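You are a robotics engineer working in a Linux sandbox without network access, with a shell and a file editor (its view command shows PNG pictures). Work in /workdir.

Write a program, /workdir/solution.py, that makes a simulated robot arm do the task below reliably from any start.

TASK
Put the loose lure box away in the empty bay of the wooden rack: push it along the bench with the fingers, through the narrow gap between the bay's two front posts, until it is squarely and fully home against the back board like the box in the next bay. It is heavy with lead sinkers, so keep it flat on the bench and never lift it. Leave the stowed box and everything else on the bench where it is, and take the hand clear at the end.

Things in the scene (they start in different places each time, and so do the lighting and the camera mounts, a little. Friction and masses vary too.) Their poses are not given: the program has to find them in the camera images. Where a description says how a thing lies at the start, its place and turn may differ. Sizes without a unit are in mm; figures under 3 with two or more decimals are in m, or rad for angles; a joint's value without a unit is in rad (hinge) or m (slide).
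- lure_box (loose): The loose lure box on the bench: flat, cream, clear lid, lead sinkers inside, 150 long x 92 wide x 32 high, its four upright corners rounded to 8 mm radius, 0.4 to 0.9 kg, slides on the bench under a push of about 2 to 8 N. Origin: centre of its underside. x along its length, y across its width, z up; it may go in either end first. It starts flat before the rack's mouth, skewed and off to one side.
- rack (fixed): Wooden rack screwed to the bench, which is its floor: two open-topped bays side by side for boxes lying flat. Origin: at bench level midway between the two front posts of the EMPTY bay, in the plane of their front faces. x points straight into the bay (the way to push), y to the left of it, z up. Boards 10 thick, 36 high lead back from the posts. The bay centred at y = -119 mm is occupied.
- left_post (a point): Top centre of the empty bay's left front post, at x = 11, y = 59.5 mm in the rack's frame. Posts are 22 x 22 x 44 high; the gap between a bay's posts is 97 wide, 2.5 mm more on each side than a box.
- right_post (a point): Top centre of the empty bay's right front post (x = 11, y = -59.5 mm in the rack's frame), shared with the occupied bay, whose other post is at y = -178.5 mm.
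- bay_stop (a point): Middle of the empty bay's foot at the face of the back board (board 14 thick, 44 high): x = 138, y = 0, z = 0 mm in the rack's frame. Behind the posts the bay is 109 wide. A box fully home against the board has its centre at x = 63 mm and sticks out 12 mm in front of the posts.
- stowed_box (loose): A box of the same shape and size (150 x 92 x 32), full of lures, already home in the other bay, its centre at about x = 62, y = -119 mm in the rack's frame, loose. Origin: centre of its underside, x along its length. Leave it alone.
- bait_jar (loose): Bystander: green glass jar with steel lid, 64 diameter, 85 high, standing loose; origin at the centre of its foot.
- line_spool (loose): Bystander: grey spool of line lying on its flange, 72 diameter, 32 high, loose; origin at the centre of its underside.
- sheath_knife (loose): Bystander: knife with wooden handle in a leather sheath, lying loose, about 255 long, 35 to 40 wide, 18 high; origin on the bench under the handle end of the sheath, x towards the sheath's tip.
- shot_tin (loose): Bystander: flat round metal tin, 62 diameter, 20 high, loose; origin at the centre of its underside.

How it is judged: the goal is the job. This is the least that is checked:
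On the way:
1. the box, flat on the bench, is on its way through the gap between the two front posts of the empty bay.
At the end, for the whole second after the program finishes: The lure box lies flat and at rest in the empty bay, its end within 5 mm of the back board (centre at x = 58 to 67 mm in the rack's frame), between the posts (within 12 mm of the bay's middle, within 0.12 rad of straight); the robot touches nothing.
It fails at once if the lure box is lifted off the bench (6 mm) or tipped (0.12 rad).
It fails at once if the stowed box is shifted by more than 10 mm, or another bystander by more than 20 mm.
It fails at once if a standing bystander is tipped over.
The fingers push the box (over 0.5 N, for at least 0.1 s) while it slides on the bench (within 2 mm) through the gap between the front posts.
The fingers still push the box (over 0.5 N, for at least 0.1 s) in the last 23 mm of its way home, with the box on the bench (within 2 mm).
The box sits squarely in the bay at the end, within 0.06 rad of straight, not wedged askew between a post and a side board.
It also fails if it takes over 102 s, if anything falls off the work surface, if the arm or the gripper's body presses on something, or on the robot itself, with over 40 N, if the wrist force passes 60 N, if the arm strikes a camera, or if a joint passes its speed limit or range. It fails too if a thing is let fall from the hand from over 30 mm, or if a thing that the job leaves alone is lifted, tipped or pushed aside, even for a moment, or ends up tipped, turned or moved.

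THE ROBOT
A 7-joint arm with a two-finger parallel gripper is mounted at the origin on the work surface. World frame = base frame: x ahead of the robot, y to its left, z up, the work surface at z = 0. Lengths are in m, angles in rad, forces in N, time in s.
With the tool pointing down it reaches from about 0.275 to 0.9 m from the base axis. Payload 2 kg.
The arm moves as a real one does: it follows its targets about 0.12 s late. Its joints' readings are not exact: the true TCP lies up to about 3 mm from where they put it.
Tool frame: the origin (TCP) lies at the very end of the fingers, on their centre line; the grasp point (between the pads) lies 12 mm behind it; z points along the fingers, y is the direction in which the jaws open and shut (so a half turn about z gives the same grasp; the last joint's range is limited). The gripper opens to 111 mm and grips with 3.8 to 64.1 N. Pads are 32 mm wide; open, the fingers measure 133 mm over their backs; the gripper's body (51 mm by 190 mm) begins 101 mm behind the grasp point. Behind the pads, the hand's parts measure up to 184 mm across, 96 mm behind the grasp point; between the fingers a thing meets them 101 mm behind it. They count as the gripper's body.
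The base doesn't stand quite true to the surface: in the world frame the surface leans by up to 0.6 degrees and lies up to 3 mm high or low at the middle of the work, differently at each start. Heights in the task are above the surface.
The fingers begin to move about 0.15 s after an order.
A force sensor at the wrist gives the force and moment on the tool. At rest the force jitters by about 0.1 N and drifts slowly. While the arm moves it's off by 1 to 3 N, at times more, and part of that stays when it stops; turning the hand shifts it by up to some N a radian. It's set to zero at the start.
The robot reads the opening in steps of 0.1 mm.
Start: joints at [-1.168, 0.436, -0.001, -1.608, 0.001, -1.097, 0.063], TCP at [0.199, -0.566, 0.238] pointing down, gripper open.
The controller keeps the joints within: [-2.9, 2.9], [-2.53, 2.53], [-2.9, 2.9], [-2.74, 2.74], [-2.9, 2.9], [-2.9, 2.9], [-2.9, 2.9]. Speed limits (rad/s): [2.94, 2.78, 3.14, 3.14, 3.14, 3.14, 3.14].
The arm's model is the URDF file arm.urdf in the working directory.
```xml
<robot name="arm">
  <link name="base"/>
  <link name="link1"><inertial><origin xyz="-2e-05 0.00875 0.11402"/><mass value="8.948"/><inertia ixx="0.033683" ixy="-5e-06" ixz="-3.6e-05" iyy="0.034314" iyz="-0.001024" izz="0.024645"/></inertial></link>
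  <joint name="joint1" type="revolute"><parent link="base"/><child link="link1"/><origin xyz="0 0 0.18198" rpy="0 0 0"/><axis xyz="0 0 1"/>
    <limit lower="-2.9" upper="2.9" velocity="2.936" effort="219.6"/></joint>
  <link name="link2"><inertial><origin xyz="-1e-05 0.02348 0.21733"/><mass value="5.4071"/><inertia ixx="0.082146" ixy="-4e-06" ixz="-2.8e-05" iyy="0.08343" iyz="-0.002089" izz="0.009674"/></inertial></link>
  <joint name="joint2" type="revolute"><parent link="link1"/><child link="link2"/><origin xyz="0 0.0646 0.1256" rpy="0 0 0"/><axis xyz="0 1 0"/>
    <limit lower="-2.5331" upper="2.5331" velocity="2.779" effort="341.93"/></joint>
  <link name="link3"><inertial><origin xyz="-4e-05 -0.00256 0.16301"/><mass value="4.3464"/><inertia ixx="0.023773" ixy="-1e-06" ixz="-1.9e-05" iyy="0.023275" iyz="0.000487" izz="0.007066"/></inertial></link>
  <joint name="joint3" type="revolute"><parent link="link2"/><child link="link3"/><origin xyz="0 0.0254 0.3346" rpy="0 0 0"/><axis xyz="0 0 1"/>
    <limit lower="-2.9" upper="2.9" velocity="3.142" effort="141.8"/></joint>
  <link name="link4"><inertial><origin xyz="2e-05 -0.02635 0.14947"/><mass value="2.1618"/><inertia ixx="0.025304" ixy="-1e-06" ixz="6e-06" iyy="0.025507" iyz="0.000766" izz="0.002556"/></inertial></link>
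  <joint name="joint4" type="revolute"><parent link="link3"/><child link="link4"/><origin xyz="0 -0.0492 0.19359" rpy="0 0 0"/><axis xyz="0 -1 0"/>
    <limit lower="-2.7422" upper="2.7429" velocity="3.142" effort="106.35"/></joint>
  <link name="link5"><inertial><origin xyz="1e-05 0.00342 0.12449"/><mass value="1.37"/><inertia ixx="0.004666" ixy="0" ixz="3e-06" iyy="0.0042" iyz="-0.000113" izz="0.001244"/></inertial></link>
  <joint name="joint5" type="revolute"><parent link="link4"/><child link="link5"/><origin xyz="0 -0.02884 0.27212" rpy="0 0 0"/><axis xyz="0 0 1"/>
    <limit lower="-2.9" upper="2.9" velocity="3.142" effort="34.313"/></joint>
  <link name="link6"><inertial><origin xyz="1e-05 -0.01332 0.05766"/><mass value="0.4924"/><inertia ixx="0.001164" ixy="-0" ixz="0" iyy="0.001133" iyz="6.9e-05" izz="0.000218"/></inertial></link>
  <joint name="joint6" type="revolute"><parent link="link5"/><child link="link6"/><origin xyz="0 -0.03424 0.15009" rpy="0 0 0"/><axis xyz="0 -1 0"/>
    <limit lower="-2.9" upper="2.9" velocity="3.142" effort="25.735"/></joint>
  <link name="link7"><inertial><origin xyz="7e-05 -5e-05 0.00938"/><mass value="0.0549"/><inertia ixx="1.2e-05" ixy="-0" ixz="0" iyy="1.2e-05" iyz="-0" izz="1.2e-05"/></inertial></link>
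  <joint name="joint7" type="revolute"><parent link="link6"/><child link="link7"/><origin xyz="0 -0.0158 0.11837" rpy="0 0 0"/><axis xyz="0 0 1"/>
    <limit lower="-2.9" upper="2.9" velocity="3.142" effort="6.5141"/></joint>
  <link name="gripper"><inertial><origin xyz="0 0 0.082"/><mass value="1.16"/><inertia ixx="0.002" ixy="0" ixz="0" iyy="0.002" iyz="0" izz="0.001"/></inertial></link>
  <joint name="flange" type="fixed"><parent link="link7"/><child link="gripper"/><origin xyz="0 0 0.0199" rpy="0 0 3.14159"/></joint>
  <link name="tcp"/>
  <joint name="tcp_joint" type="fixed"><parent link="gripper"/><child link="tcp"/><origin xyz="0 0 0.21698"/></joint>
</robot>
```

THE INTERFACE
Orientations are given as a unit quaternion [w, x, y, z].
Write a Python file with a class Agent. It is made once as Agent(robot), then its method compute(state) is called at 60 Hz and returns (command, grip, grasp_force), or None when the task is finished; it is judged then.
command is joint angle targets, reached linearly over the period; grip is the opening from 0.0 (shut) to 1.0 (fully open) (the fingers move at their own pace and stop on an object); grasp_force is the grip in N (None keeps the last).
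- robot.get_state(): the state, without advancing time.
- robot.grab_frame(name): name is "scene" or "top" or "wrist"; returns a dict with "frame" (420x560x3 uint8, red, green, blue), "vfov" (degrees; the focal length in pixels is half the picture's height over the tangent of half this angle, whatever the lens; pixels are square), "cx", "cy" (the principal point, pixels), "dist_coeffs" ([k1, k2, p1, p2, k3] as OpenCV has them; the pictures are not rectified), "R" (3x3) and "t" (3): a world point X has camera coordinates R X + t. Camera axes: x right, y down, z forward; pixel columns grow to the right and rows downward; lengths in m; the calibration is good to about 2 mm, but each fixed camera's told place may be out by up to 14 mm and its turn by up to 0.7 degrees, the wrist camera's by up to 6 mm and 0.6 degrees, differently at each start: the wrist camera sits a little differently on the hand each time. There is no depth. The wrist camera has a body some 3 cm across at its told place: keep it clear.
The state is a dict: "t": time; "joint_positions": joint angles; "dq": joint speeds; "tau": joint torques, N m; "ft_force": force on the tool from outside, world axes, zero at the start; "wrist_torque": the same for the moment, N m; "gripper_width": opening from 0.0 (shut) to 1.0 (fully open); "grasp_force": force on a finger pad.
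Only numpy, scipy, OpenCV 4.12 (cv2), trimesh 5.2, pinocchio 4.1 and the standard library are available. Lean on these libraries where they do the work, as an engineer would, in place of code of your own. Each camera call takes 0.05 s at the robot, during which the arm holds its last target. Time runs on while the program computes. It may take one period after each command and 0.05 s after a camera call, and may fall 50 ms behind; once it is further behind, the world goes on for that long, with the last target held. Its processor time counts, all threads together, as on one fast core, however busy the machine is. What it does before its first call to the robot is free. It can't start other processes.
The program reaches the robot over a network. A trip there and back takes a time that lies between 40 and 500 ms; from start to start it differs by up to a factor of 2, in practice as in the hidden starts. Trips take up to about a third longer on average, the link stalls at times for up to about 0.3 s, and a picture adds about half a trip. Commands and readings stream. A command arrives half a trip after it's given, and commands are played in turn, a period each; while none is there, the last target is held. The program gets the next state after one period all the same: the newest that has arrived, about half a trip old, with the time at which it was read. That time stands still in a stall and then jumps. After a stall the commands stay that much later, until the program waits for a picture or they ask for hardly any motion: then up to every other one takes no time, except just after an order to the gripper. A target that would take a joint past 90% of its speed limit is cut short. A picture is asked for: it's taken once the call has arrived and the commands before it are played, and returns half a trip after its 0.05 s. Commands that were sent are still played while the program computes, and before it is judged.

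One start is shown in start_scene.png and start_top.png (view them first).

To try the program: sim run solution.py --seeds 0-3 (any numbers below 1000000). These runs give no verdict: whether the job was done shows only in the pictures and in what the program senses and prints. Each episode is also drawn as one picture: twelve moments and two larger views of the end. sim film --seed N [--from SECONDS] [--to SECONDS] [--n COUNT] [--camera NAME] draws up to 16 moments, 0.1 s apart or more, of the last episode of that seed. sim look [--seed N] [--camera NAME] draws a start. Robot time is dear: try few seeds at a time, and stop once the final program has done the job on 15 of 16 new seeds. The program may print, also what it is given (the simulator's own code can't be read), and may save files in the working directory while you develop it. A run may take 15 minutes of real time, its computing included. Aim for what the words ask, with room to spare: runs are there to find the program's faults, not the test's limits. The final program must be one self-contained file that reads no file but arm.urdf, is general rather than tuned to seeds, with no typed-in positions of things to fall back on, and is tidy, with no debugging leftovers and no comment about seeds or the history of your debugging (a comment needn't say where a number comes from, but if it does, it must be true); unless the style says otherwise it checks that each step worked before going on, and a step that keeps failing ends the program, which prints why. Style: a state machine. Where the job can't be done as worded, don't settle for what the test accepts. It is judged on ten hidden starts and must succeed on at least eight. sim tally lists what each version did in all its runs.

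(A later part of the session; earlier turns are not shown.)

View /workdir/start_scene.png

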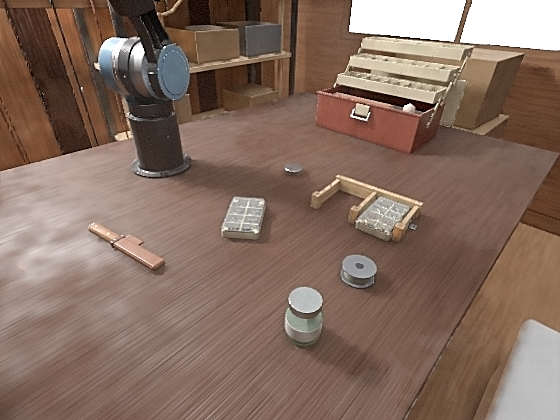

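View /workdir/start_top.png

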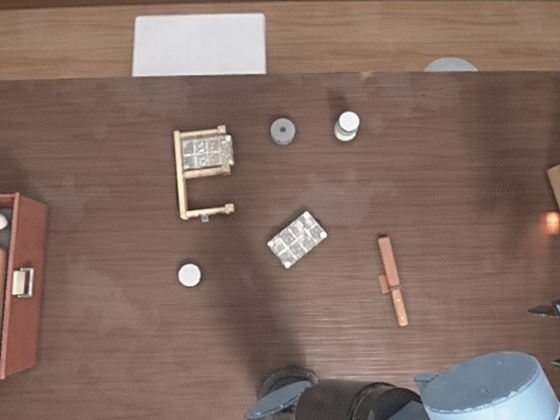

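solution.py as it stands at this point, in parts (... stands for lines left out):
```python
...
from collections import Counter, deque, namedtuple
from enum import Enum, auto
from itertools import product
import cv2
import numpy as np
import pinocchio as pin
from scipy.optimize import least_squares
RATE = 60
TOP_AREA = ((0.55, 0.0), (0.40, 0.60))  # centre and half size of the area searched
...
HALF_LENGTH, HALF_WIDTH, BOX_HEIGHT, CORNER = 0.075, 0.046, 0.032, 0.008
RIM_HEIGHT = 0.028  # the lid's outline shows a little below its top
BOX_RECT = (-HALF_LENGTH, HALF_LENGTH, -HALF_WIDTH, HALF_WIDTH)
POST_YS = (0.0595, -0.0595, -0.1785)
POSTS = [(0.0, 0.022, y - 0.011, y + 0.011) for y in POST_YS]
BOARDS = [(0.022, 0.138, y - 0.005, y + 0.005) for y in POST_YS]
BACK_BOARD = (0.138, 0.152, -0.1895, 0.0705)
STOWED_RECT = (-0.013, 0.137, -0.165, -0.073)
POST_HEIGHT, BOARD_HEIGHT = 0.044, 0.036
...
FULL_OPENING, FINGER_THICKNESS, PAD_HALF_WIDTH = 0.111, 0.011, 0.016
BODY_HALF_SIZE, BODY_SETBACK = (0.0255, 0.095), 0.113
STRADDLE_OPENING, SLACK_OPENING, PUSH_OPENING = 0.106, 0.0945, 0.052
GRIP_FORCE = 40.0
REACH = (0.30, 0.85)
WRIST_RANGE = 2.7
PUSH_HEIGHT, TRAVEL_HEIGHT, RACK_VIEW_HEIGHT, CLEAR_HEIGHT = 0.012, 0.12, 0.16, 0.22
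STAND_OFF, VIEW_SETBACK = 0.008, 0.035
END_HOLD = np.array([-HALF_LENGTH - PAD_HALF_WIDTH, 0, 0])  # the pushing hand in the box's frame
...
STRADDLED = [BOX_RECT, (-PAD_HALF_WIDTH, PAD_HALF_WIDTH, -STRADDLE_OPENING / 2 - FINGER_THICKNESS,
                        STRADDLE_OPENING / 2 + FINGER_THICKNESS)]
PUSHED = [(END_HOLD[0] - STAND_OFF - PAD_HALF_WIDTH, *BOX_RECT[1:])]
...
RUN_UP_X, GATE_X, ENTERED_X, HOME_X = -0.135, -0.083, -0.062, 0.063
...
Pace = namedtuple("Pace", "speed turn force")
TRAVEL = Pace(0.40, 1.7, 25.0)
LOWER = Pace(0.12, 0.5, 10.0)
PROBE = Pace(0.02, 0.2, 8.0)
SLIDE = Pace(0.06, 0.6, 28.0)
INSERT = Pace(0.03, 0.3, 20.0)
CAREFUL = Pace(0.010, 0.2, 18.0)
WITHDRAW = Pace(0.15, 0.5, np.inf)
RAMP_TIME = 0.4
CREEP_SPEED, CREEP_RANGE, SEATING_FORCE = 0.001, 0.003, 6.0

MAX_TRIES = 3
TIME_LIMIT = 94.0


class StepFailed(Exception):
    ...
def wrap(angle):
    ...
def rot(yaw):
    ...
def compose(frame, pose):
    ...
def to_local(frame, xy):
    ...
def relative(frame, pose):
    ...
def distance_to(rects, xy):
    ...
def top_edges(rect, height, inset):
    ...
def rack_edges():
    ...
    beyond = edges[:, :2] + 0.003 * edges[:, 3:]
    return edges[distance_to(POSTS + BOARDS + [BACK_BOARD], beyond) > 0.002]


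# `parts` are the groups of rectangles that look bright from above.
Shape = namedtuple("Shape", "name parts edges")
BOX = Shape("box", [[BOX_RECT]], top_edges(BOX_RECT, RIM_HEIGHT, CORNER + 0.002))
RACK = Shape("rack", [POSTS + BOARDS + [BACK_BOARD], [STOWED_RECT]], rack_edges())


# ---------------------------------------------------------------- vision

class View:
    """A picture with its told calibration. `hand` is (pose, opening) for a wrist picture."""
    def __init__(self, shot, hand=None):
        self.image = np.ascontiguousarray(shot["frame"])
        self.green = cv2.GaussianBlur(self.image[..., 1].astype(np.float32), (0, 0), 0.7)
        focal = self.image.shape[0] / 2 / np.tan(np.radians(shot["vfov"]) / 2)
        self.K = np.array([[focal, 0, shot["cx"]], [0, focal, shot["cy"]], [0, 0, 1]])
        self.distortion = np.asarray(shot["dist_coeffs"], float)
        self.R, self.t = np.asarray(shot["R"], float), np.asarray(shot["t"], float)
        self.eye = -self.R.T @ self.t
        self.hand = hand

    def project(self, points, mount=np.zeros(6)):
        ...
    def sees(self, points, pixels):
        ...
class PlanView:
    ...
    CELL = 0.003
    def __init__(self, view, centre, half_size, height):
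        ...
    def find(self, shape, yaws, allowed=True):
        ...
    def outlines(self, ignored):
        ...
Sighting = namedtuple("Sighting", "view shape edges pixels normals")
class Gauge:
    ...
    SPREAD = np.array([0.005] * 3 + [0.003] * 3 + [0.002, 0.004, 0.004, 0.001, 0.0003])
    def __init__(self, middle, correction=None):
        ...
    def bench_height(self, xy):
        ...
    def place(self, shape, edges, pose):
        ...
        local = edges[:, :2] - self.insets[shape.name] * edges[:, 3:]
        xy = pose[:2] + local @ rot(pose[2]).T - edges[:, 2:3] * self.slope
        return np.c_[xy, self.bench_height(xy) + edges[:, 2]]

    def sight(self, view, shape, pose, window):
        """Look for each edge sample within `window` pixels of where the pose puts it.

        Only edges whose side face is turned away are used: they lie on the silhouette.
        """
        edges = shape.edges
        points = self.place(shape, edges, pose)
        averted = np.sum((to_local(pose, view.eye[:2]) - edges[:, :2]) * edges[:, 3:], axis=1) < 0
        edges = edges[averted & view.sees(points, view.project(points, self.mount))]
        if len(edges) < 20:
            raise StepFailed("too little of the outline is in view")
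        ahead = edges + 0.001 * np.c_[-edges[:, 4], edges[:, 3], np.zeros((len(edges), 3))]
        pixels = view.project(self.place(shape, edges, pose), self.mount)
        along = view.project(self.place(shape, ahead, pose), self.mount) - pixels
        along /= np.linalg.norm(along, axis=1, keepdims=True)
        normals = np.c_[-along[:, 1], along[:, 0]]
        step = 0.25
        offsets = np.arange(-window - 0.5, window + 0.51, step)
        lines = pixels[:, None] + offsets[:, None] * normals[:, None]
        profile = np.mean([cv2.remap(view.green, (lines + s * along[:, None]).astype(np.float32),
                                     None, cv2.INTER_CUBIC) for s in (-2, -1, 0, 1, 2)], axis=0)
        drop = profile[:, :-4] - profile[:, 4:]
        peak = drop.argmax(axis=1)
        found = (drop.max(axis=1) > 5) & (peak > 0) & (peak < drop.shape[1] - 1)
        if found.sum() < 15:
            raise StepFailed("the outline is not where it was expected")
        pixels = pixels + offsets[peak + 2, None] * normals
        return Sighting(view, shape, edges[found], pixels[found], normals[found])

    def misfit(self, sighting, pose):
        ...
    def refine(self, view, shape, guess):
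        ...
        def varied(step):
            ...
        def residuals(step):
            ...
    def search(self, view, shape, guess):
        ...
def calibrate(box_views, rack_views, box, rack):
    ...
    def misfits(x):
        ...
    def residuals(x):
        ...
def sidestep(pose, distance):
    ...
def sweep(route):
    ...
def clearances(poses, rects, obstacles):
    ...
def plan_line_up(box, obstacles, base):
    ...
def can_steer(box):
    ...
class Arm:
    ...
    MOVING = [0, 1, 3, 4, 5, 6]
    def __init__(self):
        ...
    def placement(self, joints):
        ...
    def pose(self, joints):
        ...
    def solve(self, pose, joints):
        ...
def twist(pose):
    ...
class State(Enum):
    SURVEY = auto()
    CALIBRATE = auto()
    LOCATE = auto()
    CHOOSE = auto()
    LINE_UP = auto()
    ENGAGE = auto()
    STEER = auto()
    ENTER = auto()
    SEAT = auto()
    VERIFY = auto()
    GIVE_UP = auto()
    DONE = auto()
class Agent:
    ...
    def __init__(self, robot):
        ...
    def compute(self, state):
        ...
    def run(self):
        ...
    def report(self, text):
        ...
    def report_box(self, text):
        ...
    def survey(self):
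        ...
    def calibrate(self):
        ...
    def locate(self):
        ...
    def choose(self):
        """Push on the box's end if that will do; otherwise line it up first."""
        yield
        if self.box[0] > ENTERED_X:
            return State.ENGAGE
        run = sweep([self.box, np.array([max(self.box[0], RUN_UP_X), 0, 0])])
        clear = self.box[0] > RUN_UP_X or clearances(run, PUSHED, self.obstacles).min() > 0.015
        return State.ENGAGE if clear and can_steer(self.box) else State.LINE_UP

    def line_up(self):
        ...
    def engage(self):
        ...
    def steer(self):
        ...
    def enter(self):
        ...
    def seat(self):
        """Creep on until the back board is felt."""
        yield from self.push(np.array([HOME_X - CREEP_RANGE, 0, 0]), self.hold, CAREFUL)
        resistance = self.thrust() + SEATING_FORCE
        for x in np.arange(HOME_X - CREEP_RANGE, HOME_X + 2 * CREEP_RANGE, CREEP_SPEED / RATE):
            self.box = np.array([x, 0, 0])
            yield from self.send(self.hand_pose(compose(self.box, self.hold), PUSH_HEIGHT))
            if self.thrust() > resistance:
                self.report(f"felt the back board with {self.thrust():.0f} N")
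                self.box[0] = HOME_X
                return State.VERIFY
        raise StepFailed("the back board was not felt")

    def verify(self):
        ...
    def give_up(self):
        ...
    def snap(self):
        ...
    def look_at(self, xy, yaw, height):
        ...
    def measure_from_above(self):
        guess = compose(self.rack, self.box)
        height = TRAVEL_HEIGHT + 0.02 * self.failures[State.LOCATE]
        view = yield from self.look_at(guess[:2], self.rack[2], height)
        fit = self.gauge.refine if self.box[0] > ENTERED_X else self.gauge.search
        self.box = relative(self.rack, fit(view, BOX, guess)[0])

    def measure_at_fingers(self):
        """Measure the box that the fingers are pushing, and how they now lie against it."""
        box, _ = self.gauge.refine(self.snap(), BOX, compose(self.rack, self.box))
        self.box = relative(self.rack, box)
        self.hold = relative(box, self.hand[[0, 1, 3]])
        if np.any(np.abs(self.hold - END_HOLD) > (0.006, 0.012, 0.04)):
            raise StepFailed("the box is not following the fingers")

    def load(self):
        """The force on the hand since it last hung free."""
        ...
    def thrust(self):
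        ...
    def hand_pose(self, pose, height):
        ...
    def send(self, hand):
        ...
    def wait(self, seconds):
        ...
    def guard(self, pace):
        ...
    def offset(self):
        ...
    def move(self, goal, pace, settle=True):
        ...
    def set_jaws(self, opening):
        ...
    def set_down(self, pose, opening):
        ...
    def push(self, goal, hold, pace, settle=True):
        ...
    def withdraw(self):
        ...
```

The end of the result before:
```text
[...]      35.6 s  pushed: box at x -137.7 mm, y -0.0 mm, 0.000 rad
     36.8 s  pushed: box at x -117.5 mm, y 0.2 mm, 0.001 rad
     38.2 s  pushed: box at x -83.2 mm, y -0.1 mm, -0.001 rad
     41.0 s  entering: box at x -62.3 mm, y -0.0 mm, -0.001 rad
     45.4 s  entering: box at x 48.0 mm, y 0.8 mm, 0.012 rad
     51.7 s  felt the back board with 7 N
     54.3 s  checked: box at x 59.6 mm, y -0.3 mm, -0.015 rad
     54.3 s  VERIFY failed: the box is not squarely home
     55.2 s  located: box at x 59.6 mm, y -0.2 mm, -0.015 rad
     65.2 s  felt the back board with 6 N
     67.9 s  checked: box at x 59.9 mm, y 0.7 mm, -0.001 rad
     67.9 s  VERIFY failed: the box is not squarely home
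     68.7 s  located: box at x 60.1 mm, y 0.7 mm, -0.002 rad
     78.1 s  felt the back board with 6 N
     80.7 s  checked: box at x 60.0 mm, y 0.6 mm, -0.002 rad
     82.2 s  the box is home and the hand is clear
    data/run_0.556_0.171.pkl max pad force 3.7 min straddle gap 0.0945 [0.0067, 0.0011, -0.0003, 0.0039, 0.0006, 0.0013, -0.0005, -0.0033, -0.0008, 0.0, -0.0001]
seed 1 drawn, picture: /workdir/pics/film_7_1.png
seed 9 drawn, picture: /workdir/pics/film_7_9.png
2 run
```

```bash
cd /workdir; cat > t3.py <<'E'
from solution import *
import pickle,glob,sys
np.set_printoptions(precision=4,suppress=True,linewidth=150)
rows=[]
for f in sys.argv[1:]:
    D=pickle.load(open(f,'rb'));T=D['tr'];rack=D['rack'];g=Gauge(*D['g'])
    x=to_local(rack,T[:,1:3])[:,0]+.091; xm=to_local(rack,T[:,1:3]+T[:,5:7])[:,0]+.091;th=-T[:,9:11]@rot(rack[2])[:,0]
    i=np.where((x>.04)&(T[:,3]<.03))[0];i=i[i<i[0]+600]
    print(np.c_[T[i,0],x[i]*1e3,xm[i]*1e3,th[i],T[i,11]][::15].round(2))
    ims=[]
    for n,s,h,o,b,t in D['shots'][1:]:
        if b[0]<.04: continue
        v=View(s,(h,o));p,si=g.refine(v,BOX,compose(rack,b));print(t,relative(rack,p),relative(p,h[[0,1,3]]))
        m=g.misfit(si,p)
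        for e in (-1,1): print('  end',e,m[si.edges[:,3]==e].round(1))
        im=cv2.resize(v.image[...,::-1],None,fx=2,fy=2)
        for q,e in zip(si.pixels,m): cv2.circle(im,tuple(((q*2+.5)*16).astype(int)),16,(0,255,0) if abs(e)<.7 else ((0,0,255) if e>0 else (255,0,0)),-1,cv2.LINE_AA,4)
        ims.append(im[:640,200:900])
    rows.append(np.hstack(ims[:2]+ims[-1:]))
cv2.imwrite('m.png',np.vstack(rows))
E
python3 t3.py data/run_*
```

View /workdir/m.png

View /workdir/pics/film_7_9.png

```text
[[40.93 40.49 30.49  2.98  3.33]
 [41.18 46.92 37.72  3.26  3.37]
 [41.43 47.72 45.21  2.92  3.5 ]
 [41.68 47.72 47.57  2.67  2.7 ]
 [42.15 48.52 47.75  3.16  3.63]
 [42.4  50.93 48.34  2.86  1.83]
 [42.64 53.39 51.04  2.79  1.99]
 [42.88 55.86 53.55  2.73  1.27]
 [43.14 58.32 56.07  2.34  0.8 ]
 [43.39 59.7  58.52  2.34  0.27]
 [43.64 59.72 59.82  2.09 -0.38]
 [43.89 59.97 59.82  2.18 -0.79]
 [44.14 60.22 59.93  2.01 -1.33]
 [44.4  60.47 60.3   1.79 -1.75]
 [44.64 60.72 60.56  1.82 -1.87]
 [44.9  60.97 60.81  1.94 -1.95]
 [45.14 61.22 61.02  2.28 -0.06]
 [45.39 61.47 61.29  2.27 -0.09]
 [45.64 61.72 61.55  2.34 -0.02]
 [45.9  61.97 61.81  2.39  0.23]
 [46.14 62.22 62.05  2.29  0.35]
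 [46.4  62.47 62.31  2.36  0.31]
 [46.65 62.72 62.55  2.53  0.32]
 [46.89 62.97 62.65  4.42  0.63]
 [47.13 63.22 62.67  5.48  0.78]
 [47.39 63.47 62.68  6.54  0.35]
 [47.65 63.72 62.68  7.28  0.18]
 [47.89 63.95 62.69  8.1   0.1 ]
 [48.14 58.43 62.69  8.53 -0.18]
 [48.39 55.95 59.19 -0.47 -0.07]]
41.675 [ 0.048  -0.     -0.0012] [-0.0913  0.0004 -0.0018]
  end -1 [ 0.  0.  0.  0.  0.  0.  0. -0. -0. -0. -0. -0. -0.]
  end 1 []
50.525 [ 0.06    0.0003 -0.0002] [-0.032  -0.0003  0.0002]
  end -1 []
  end 1 [ 0.1 -0.1 -0.1 -0.1 -0.1 -0.1 -0.1 -0.1 -0.1 -0.1  0.1  0.1  0.1  0.1 -0.1 -0.1 -0.1 -0.1  0.1  0.1  0.1  0.1  0.1]
51.45 [ 0.06    0.0003 -0.0006] [-0.035  -0.      0.0006]
  end -1 []
  end 1 [ 0.3  0.3  0.1  0.1 -0.2 -0.1 -0.1 -0.1 -0.1 -0.1 -0.1 -0.1 -0.1 -0.1 -0.1 -0.1  0.1 -0.1  0.2  0.2  0.2  0.2  0.2]
63.1417 [ 0.06    0.0003 -0.    ] [-0.032  -0.0003  0.    ]
  end -1 []
  end 1 [ 0.1  0.1  0.1  0.1  0.1  0.1  0.1 -0.1 -0.1 -0.1 -0.1 -0.1 -0.1 -0.1 -0.1 -0.1 -0.1 -0.1 -0.1  0.1  0.1  0.1  0.4]
[[44.79 40.41 33.79  1.86  1.68]
 [45.04 46.84 41.28  1.99  1.8 ]
 [45.28 47.65 47.13  1.74  1.91]
 [45.72 47.71 47.66  1.5   1.58]
 [45.98 49.37 47.66  1.48  1.41]
 [46.22 51.84 49.14  1.56  1.12]
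 [46.48 54.31 52.06  1.45  0.55]
 [46.72 56.78 54.53  1.39  0.27]
 [46.98 59.1  57.17  1.27 -0.04]
 [47.22 59.65 59.4   1.1  -0.1 ]
 [47.48 59.74 59.78  1.06 -0.23]
 [47.72 59.99 59.78  1.06 -0.38]
 [47.98 60.24 60.03  1.06 -0.73]
 [48.22 60.49 60.36  1.18 -0.72]
 [48.48 60.74 60.61  1.17 -0.77]
 [48.72 60.99 60.82  1.45  0.56]
 [48.98 61.24 61.09  1.47  0.21]
 [49.22 61.49 61.35  1.35 -0.04]
 [49.48 61.74 61.57  1.52  1.18]
 [49.72 61.99 61.83  1.68  1.18]
 [49.98 62.24 62.09  1.61  1.36]
 [50.22 62.49 62.34  1.66  1.52]
 [50.48 62.74 62.54  2.52  1.58]
 [50.72 62.99 62.55  3.5   1.42]
 [50.98 63.24 62.58  4.98  1.31]
 [51.22 63.49 62.59  6.04  1.04]
 [51.48 63.74 62.59  6.61  0.9 ]
 [51.72 63.66 62.6   7.42  0.72]
 [51.98 56.6  62.56  5.65  0.86]
 [52.22 55.9  56.9   0.25  0.39]]
45.4417 [0.048  0.0008 0.0125] [-0.0913  0.0008 -0.012 ]
  end -1 [-0.3 -0.3 -0.3 -0.3 -0.  -0.  -0.   0.   0.   0.3  0.3  0.3  0.3]
  end 1 []
54.275 [ 0.0596 -0.0003 -0.0154] [-0.0316 -0.0002  0.0154]
  end -1 []
  end 1 [-0.2 -0.2 -0.4 -0.4 -0.1 -0.1 -0.1 -0.  -0.   0.   0.1  0.1  0.1  0.1 -0.1  0.2  0.2  0.2  0.   0.   0.1  0.1  0.1]
55.1583 [ 0.0596 -0.0002 -0.0151] [-0.035  -0.0006  0.0151]
  end -1 []
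  end 1 [-0.4 -0.4 -0.1 -0.1 -0.1 -0.1  0.2 -0.   0.   0.3  0.3 -0.2 -0.1 -0.1 -0.1 -0.1 -0.  -0.   0.   0.3  0.3  0.3  0.1]
67.875 [ 0.0599  0.0007 -0.0011] [-0.0319 -0.0007  0.0011]
  end -1 []
  end 1 [-0.5 -0.3 -0.2  0.   0.   0.   0.   0.   0.   0.   0.   0.   0.   0.   0.   0.   0.1  0.1  0.1  0.1  0.1  0.1  0.1]
68.7333 [ 0.0601  0.0007 -0.002 ] [-0.0353 -0.0001  0.002 ]
  end -1 []
  end 1 [ 0.1 -0.1 -0.1 -0.1 -0.1 -0.1 -0.1 -0.2 -0.2  0.1  0.1  0.1  0.1  0.1  0.1  0.1  0.1  0.1  0.1  0.1  0.1  0.1  0.1]
80.7333 [ 0.06    0.0006 -0.002 ] [-0.032  -0.0007  0.002 ]
  end -1 []
  end 1 [-0.3 -0.3 -0.  -0.  -0.1 -0.1 -0.1  0.1  0.1  0.1  0.1  0.1  0.1  0.1  0.1  0.   0.   0.   0.  -0.  -0.  -0.  -0. ]
```

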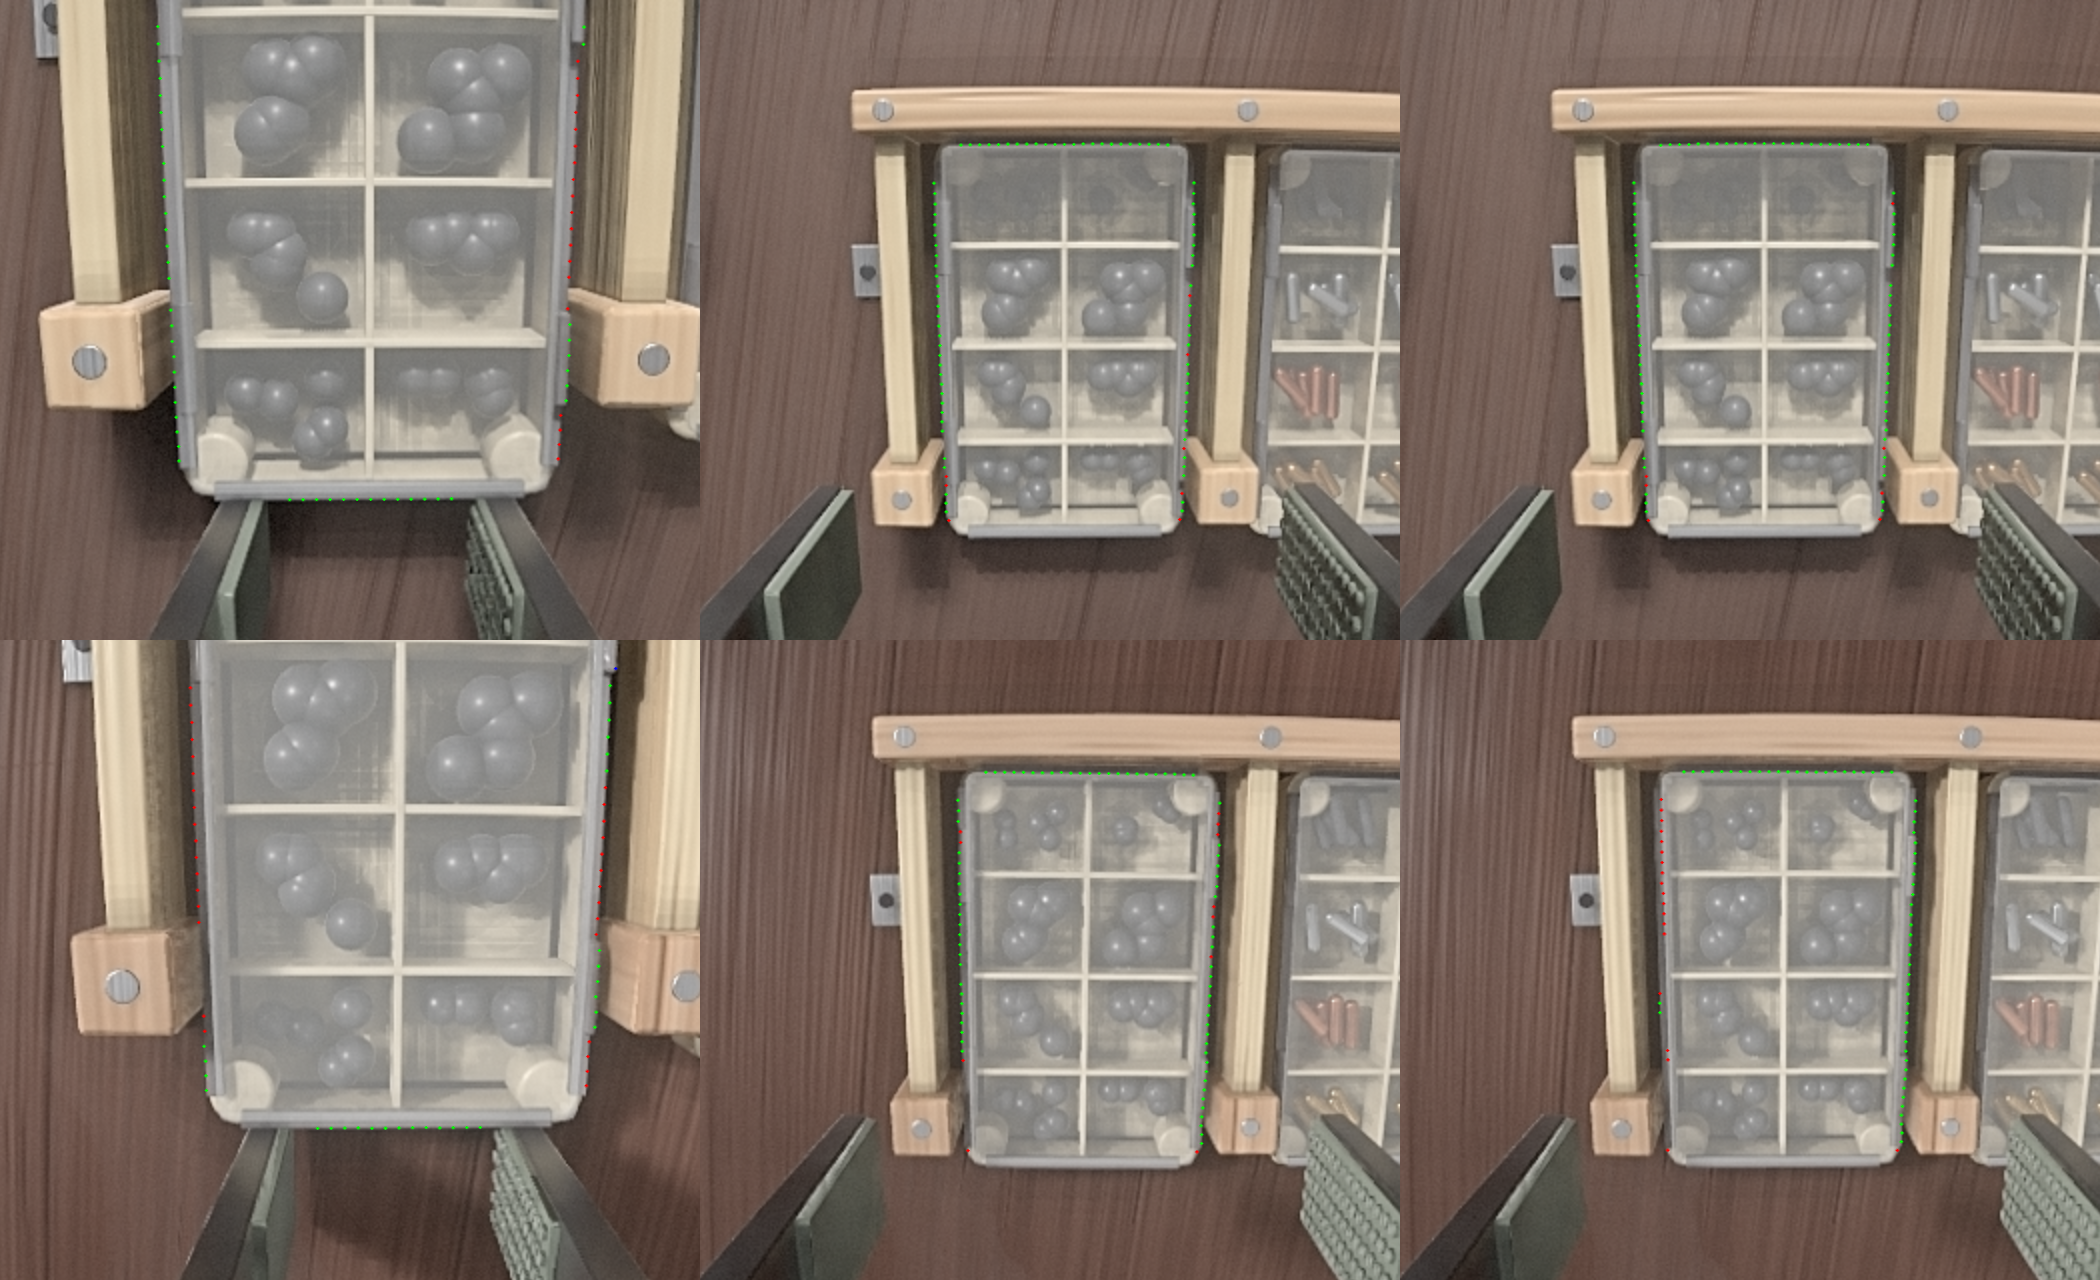

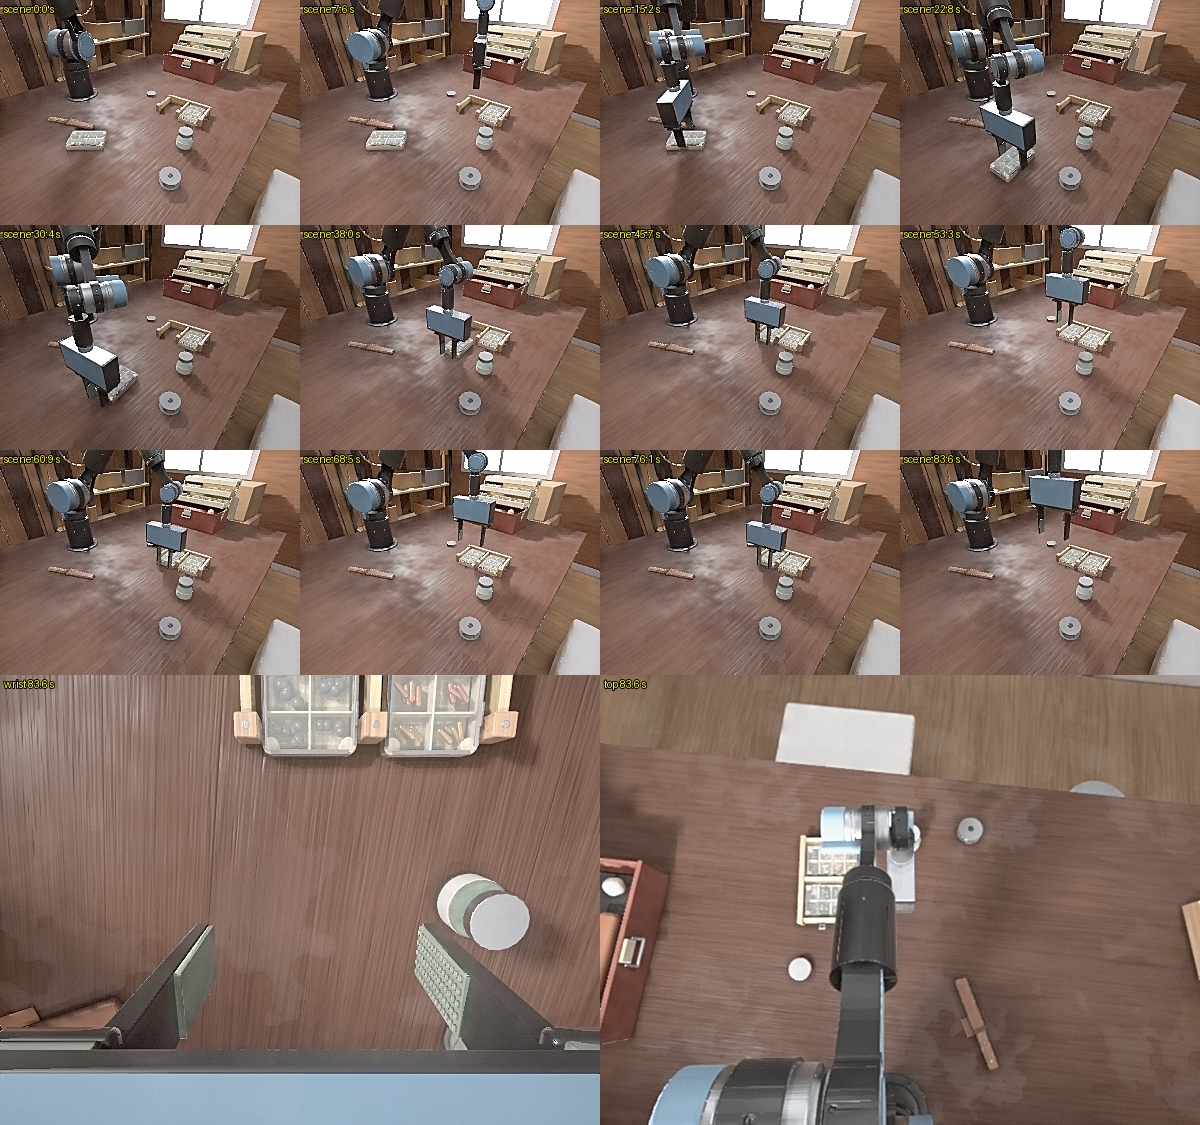

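```bash
cd /workdir; python3 - <<'E'
s=open('solution.py').read()
s=s.replace('''        peak = drop.argmax(axis=1)
        found = (drop.max(axis=1) > 5) & (peak > 0) & (peak < drop.shape[1] - 1)
''','''        inner = drop[:, 1:-1]
        strong = ((inner >= drop[:, :-2]) & (inner > drop[:, 2:])
                  & (inner > np.maximum(0.45 * drop.max(axis=1, keepdims=True), 5)))
        found = strong.any(axis=1)
        peak = inner.shape[1] - strong[:, ::-1].argmax(axis=1)
''')
s=s.replace("they lie on the silhouette.\n","they lie on the silhouette. The\n        outermost strong drop in brightness counts, as the lid's top can outshine its rim.\n")
s=s.replace('''RACK = Shape(''','''BOX_IN_BAY = BOX._replace(edges=BOX.edges[BOX.edges[:, 3] <= 0])  # its front end is in shadow
RACK = Shape(''')
s=s.replace('''        fit = self.gauge.refine if self.box[0] > ENTERED_X else self.gauge.search
        self.box = relative(self.rack, fit(view, BOX, guess)[0])
''','''        if self.box[0] > ENTERED_X:
            box, _ = self.gauge.refine(view, BOX_IN_BAY, guess)
        else:
            box, _ = self.gauge.search(view, BOX, guess)
        self.box = relative(self.rack, box)
''')
s=s.replace('''        self.hold = relative(box, self.hand[[0, 1, 3]])
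        if np.any(np.abs(self.hold - END_HOLD) > (0.006, 0.012, 0.04)):
            raise StepFailed("the box is not following the fingers")
''','''        hold = relative(box, self.hand[[0, 1, 3]])
        if np.any(np.abs(hold - END_HOLD) > (0.006, 0.012, 0.04)):
            raise StepFailed("the box is not following the fingers")
        # The box lies square to the two fingers, and past the gate the posts guide it sideways.
        self.hold = np.array([hold[0], hold[1] if self.box[0] < GATE_X + 0.005 else self.hold[1], 0])
''')
s=s.replace("CREEP_SPEED, CREEP_RANGE, SEATING_FORCE = 0.001, 0.003, 6.0","CREEP_SPEED, CREEP_RANGE, SEATING_FORCE = 0.002, 0.004, 6.0")
s=s.replace("HOME_X + 2 * CREEP_RANGE","HOME_X + 1.5 * CREEP_RANGE")
open('solution.py','w').write(s)
E
cat > t4.py <<'E'
from solution import *
import pickle,glob,sys
np.set_printoptions(precision=4,suppress=True,linewidth=170)
for f in sorted(glob.glob('data/v_*')):
    D=pickle.load(open(f,'rb'));rack,box=D['rack'],D['box'];rc=compose(rack,np.array([.04,-.03,0]))
    H=[np.r_[c[:2],z,y] for c,y,z in [(box,rack[2]-np.pi,.13),(rc,rack[2]-np.pi,.15),(rc,rack[2],.15),(box,rack[2],.13)]]
    V=[View(w,(h,.111)) for w,h in zip(D['w'],H)]
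    g,b,r=calibrate([V[0],V[3]],[V[1],V[2]],box,rack);print(b,r,g.correction)
for f in sys.argv[1:]:
    D=pickle.load(open(f,'rb'));rack=D['rack'];g=Gauge(*D['g'])
    for n,s,h,o,b,t in D['shots'][5:]:
        v=View(s,(h,o));p,si=g.refine(v,BOX_IN_BAY if b[0]>-.06 else BOX,compose(rack,b));m=g.misfit(si,p)
        print(round(t,1),relative(rack,p),relative(p,h[[0,1,3]]),len(m),(abs(m)<1.5).mean().round(2))
E
python3 t4.py data/run_*
```

```text
[ 0.6254 -0.1403  1.9233] [0.4399 0.2018 1.7672] [ 0.0006 -0.0038 -0.0006 -0.0018  0.0025  0.0019 -0.0005 -0.0087  0.0043  0.0002  0.0001]
[ 0.4324 -0.1046  1.4089] [0.5356 0.1045 1.467 ] [-0.0022 -0.0016 -0.0015  0.0035 -0.0028  0.0073 -0.0035  0.0081  0.0331 -0.0009 -0.0003]
Traceback (most recent call last):
  File "/workdir/t4.py", line 8, in <module>
    g,b,r=calibrate([V[0],V[3]],[V[1],V[2]],box,rack);print(b,r,g.correction)
          ~~~~~~~~~^^^^^^^^^^^^^^^^^^^^^^^^^^^^^^^^^^
  File "/workdir/solution.py", line 321, in calibrate
    rack_fits = [Gauge(middle).search(view, RACK, rack) for view in rack_views]
                 ~~~~~~~~~~~~~~~~~~~~^^^^^^^^^^^^^^^^^^
  File "/workdir/solution.py", line 314, in search
    return self.refine(view, shape, rough)
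           ~~~~~~~~~~~^^^^^^^^^^^^^^^^^^^^
  File "/workdir/solution.py", line 306, in refine
    raise StepFailed("the outline does not fit the picture")
solution.StepFailed: the outline does not fit the picture
```

```bash
cd /workdir; python3 - <<'E'
s=open('solution.py').read()
a=s.index("        inner = drop[:, 1:-1]");b=s.index("        if found.sum() < 15")
s=s[:a]+'''        peak = drop.argmax(axis=1)
        found = (drop.max(axis=1) > 5) & (peak > 0) & (peak < drop.shape[1] - 1)
'''+s[b:]
s=s.replace("they lie on the silhouette. The\n        outermost strong drop in brightness counts, as the lid's top can outshine its rim.\n","they lie on the silhouette.\n")
open('solution.py','w').write(s)
E
python3 t4.py data/run_*; echo LOG; sed 's/^        focal = self.image/        self.green=120*np.log(self.green+10)\n&/' solution.py > sl.py; sed 's/from solution/from sl/' t4.py > t5.py; python3 t5.py data/run_*
```

```text
[ 0.6253 -0.1402  1.9232] [0.44   0.2019 1.7683] [ 0.0011 -0.0039 -0.0007 -0.0018  0.0026  0.0013 -0.0002 -0.0112  0.0035  0.0003  0.0004]
[ 0.4326 -0.1024  1.4103] [0.535  0.0997 1.467 ] [ 0.0028 -0.     -0.0008  0.003  -0.0045  0.0037 -0.0021  0.0018  0.0142  0.0001 -0.0002]
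[ 0.6968 -0.1133  1.6855] [0.5875 0.0916 1.3875] [-0.0029 -0.003  -0.0013  0.0021 -0.0027  0.0032 -0.0017 -0.0047  0.0055  0.001  -0.0001]
22.6 [-0.3739 -0.0012  0.0032] [-0.0366  0.0014 -0.0032] 117 1.0
29.9 [-0.2437 -0.0002  0.0041] [-0.0912  0.0006 -0.0041] 67 0.9
32.9 [-0.1178 -0.0001 -0.0004] [-0.0914  0.0006 -0.0037] 66 0.98
34.3 [-0.0829  0.0001  0.0008] [-0.0915  0.0005 -0.0045] 68 0.91
37.1 [-0.0622 -0.0001 -0.0015] [-0.0913  0.0005 -0.003 ] 68 0.81
41.7 [ 0.048  -0.     -0.0012] [-0.0913  0.0004 -0.0018] 67 0.72
50.5 [ 0.0635  0.0003 -0.0002] [-0.0355 -0.0003  0.0002] 88 1.0
51.5 [ 0.0635  0.0003 -0.0004] [-0.0385 -0.      0.0004] 89 1.0
63.1 [0.0635 0.0003 0.0003] [-0.0355 -0.0003 -0.0003] 88 1.0
25.3 [-0.3981  0.0014  0.0015] [-0.0378 -0.0014 -0.0015] 119 1.0
32.6 [-0.2676 -0.0006  0.0009] [-0.0915  0.0006 -0.0009] 68 0.71
35.6 [-0.1377 -0.      0.0003] [-0.0914  0.0007 -0.0012] 68 0.69
36.8 [-0.1175  0.0002  0.0005] [-0.0919  0.0005 -0.0017] 68 0.71
38.2 [-0.0832 -0.0001 -0.0009] [-0.0916  0.0005 -0.0008] 68 0.71
41.0 [-0.0623 -0.     -0.0012] [-0.0914  0.0004  0.0004] 68 0.71
45.4 [0.048  0.0008 0.0125] [-0.0913  0.0008 -0.012 ] 61 0.69
54.3 [ 0.0635 -0.0003 -0.0156] [-0.0355 -0.0003  0.0156] 85 1.0
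55.2 [ 0.0635 -0.0003 -0.0159] [-0.0389 -0.0006  0.0159] 85 0.96
67.9 [0.0639 0.0006 0.0002] [-0.0359 -0.0006 -0.0002] 71 0.96
68.7 [ 0.064   0.0007 -0.0013] [-0.0391 -0.      0.0013] 73 0.93
80.7 [0.0639 0.0007 0.0006] [-0.0359 -0.0006 -0.0006] 73 0.86
LOG
[ 0.6254 -0.1403  1.9231] [0.44   0.2017 1.7679] [-0.0002 -0.0041 -0.0007 -0.0017  0.0022  0.0017 -0.0005 -0.0089  0.0036  0.0001 -0.0001]
[ 0.4325 -0.1046  1.4083] [0.5357 0.1044 1.4669] [-0.002  -0.0028 -0.002   0.0039 -0.0028  0.0073 -0.0035  0.0076  0.0341 -0.0011 -0.0005]
[ 0.6975 -0.1129  1.6855] [0.5875 0.0917 1.3874] [ 0.0008 -0.0041 -0.0017  0.0025 -0.0015  0.0036 -0.0017 -0.0048  0.0072  0.0001 -0.0003]
22.6 [-0.374  -0.0012  0.003 ] [-0.0365  0.0013 -0.003 ] 118 0.99
29.9 [-0.2439 -0.0002  0.0032] [-0.091   0.0005 -0.0032] 67 0.9
32.9 [-0.118   0.     -0.0007] [-0.0913  0.0005 -0.0033] 67 1.0
34.3 [-0.0831  0.0002  0.0006] [-0.0913  0.0004 -0.0043] 68 1.0
37.1 [-0.0624  0.     -0.0004] [-0.0911  0.0005 -0.0041] 68 1.0
41.7 [ 0.0478  0.     -0.0023] [-0.0911  0.0002 -0.0007] 67 0.79
50.5 [ 0.0632  0.0003 -0.0001] [-0.0352 -0.0003  0.0001] 91 0.99
51.5 [0.0632 0.0003 0.0011] [-0.0382  0.     -0.0011] 92 0.99
63.1 [0.0632 0.0003 0.0001] [-0.0352 -0.0003 -0.0001] 93 0.98
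25.3 [-0.398   0.0014  0.0023] [-0.0379 -0.0013 -0.0023] 120 1.0
32.6 [-0.2677 -0.0005  0.0007] [-0.0913  0.0005 -0.0007] 68 0.97
35.6 [-0.1378  0.      0.0002] [-0.0913  0.0006 -0.001 ] 68 0.84
36.8 [-0.1177  0.0003  0.0001] [-0.0917  0.0004 -0.0013] 68 0.74
38.2 [-0.0834  0.     -0.0003] [-0.0915  0.0005 -0.0014] 68 0.71
41.0 [-0.0624  0.     -0.0013] [-0.0912  0.0004  0.0005] 68 0.71
45.4 [ 0.0479  0.0001 -0.0004] [-0.0912  0.0003  0.0008] 63 0.68
54.3 [ 0.0632 -0.0004 -0.014 ] [-0.0352 -0.0001  0.014 ] 91 1.0
55.2 [ 0.0632 -0.0004 -0.0138] [-0.0386 -0.0004  0.0138] 92 1.0
67.9 [ 0.0637  0.0004 -0.0018] [-0.0357 -0.0005  0.0018] 90 1.0
68.7 [ 0.0637  0.0004 -0.0021] [-0.0389  0.0002  0.0021] 92 0.98
80.7 [ 0.0637  0.0004 -0.0012] [-0.0357 -0.0004  0.0012] 90 1.0
```

```bash
cd /workdir; sed 's/from solution/from sl/' > t6.py <<'E'
from solution import *
import pickle,glob
f=sorted(glob.glob('data/v_*'))[1]
D=pickle.load(open(f,'rb'));rack,box=D['rack'],D['box'];rc=compose(rack,np.array([.04,-.03,0]))
H=[np.r_[c[:2],z,y] for c,y,z in [(box,rack[2]-np.pi,.13),(rc,rack[2]-np.pi,.15),(rc,rack[2],.15),(box,rack[2],.13)]]
V=[View(w,(h,.111)) for w,h in zip(D['w'],H)];row=[]
for v,s,p in zip(V,(BOX,RACK,RACK,BOX),(box,rack,rack,box)):
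    p2,si=Gauge(box[:2]).search(v,s,p)
    im=cv2.resize(v.image[...,::-1],None,fx=2,fy=2)
    for q in si.pixels: cv2.circle(im,tuple(((q*2+.5)*16).astype(int)),20,(0,255,0),-1,cv2.LINE_AA,4)
    row.append(im[60:720,100:1060])
cv2.imwrite('m.png',np.vstack([np.hstack(row[:2]),np.hstack(row[2:])]))
E
python3 t6.py
```

View /workdir/m.png

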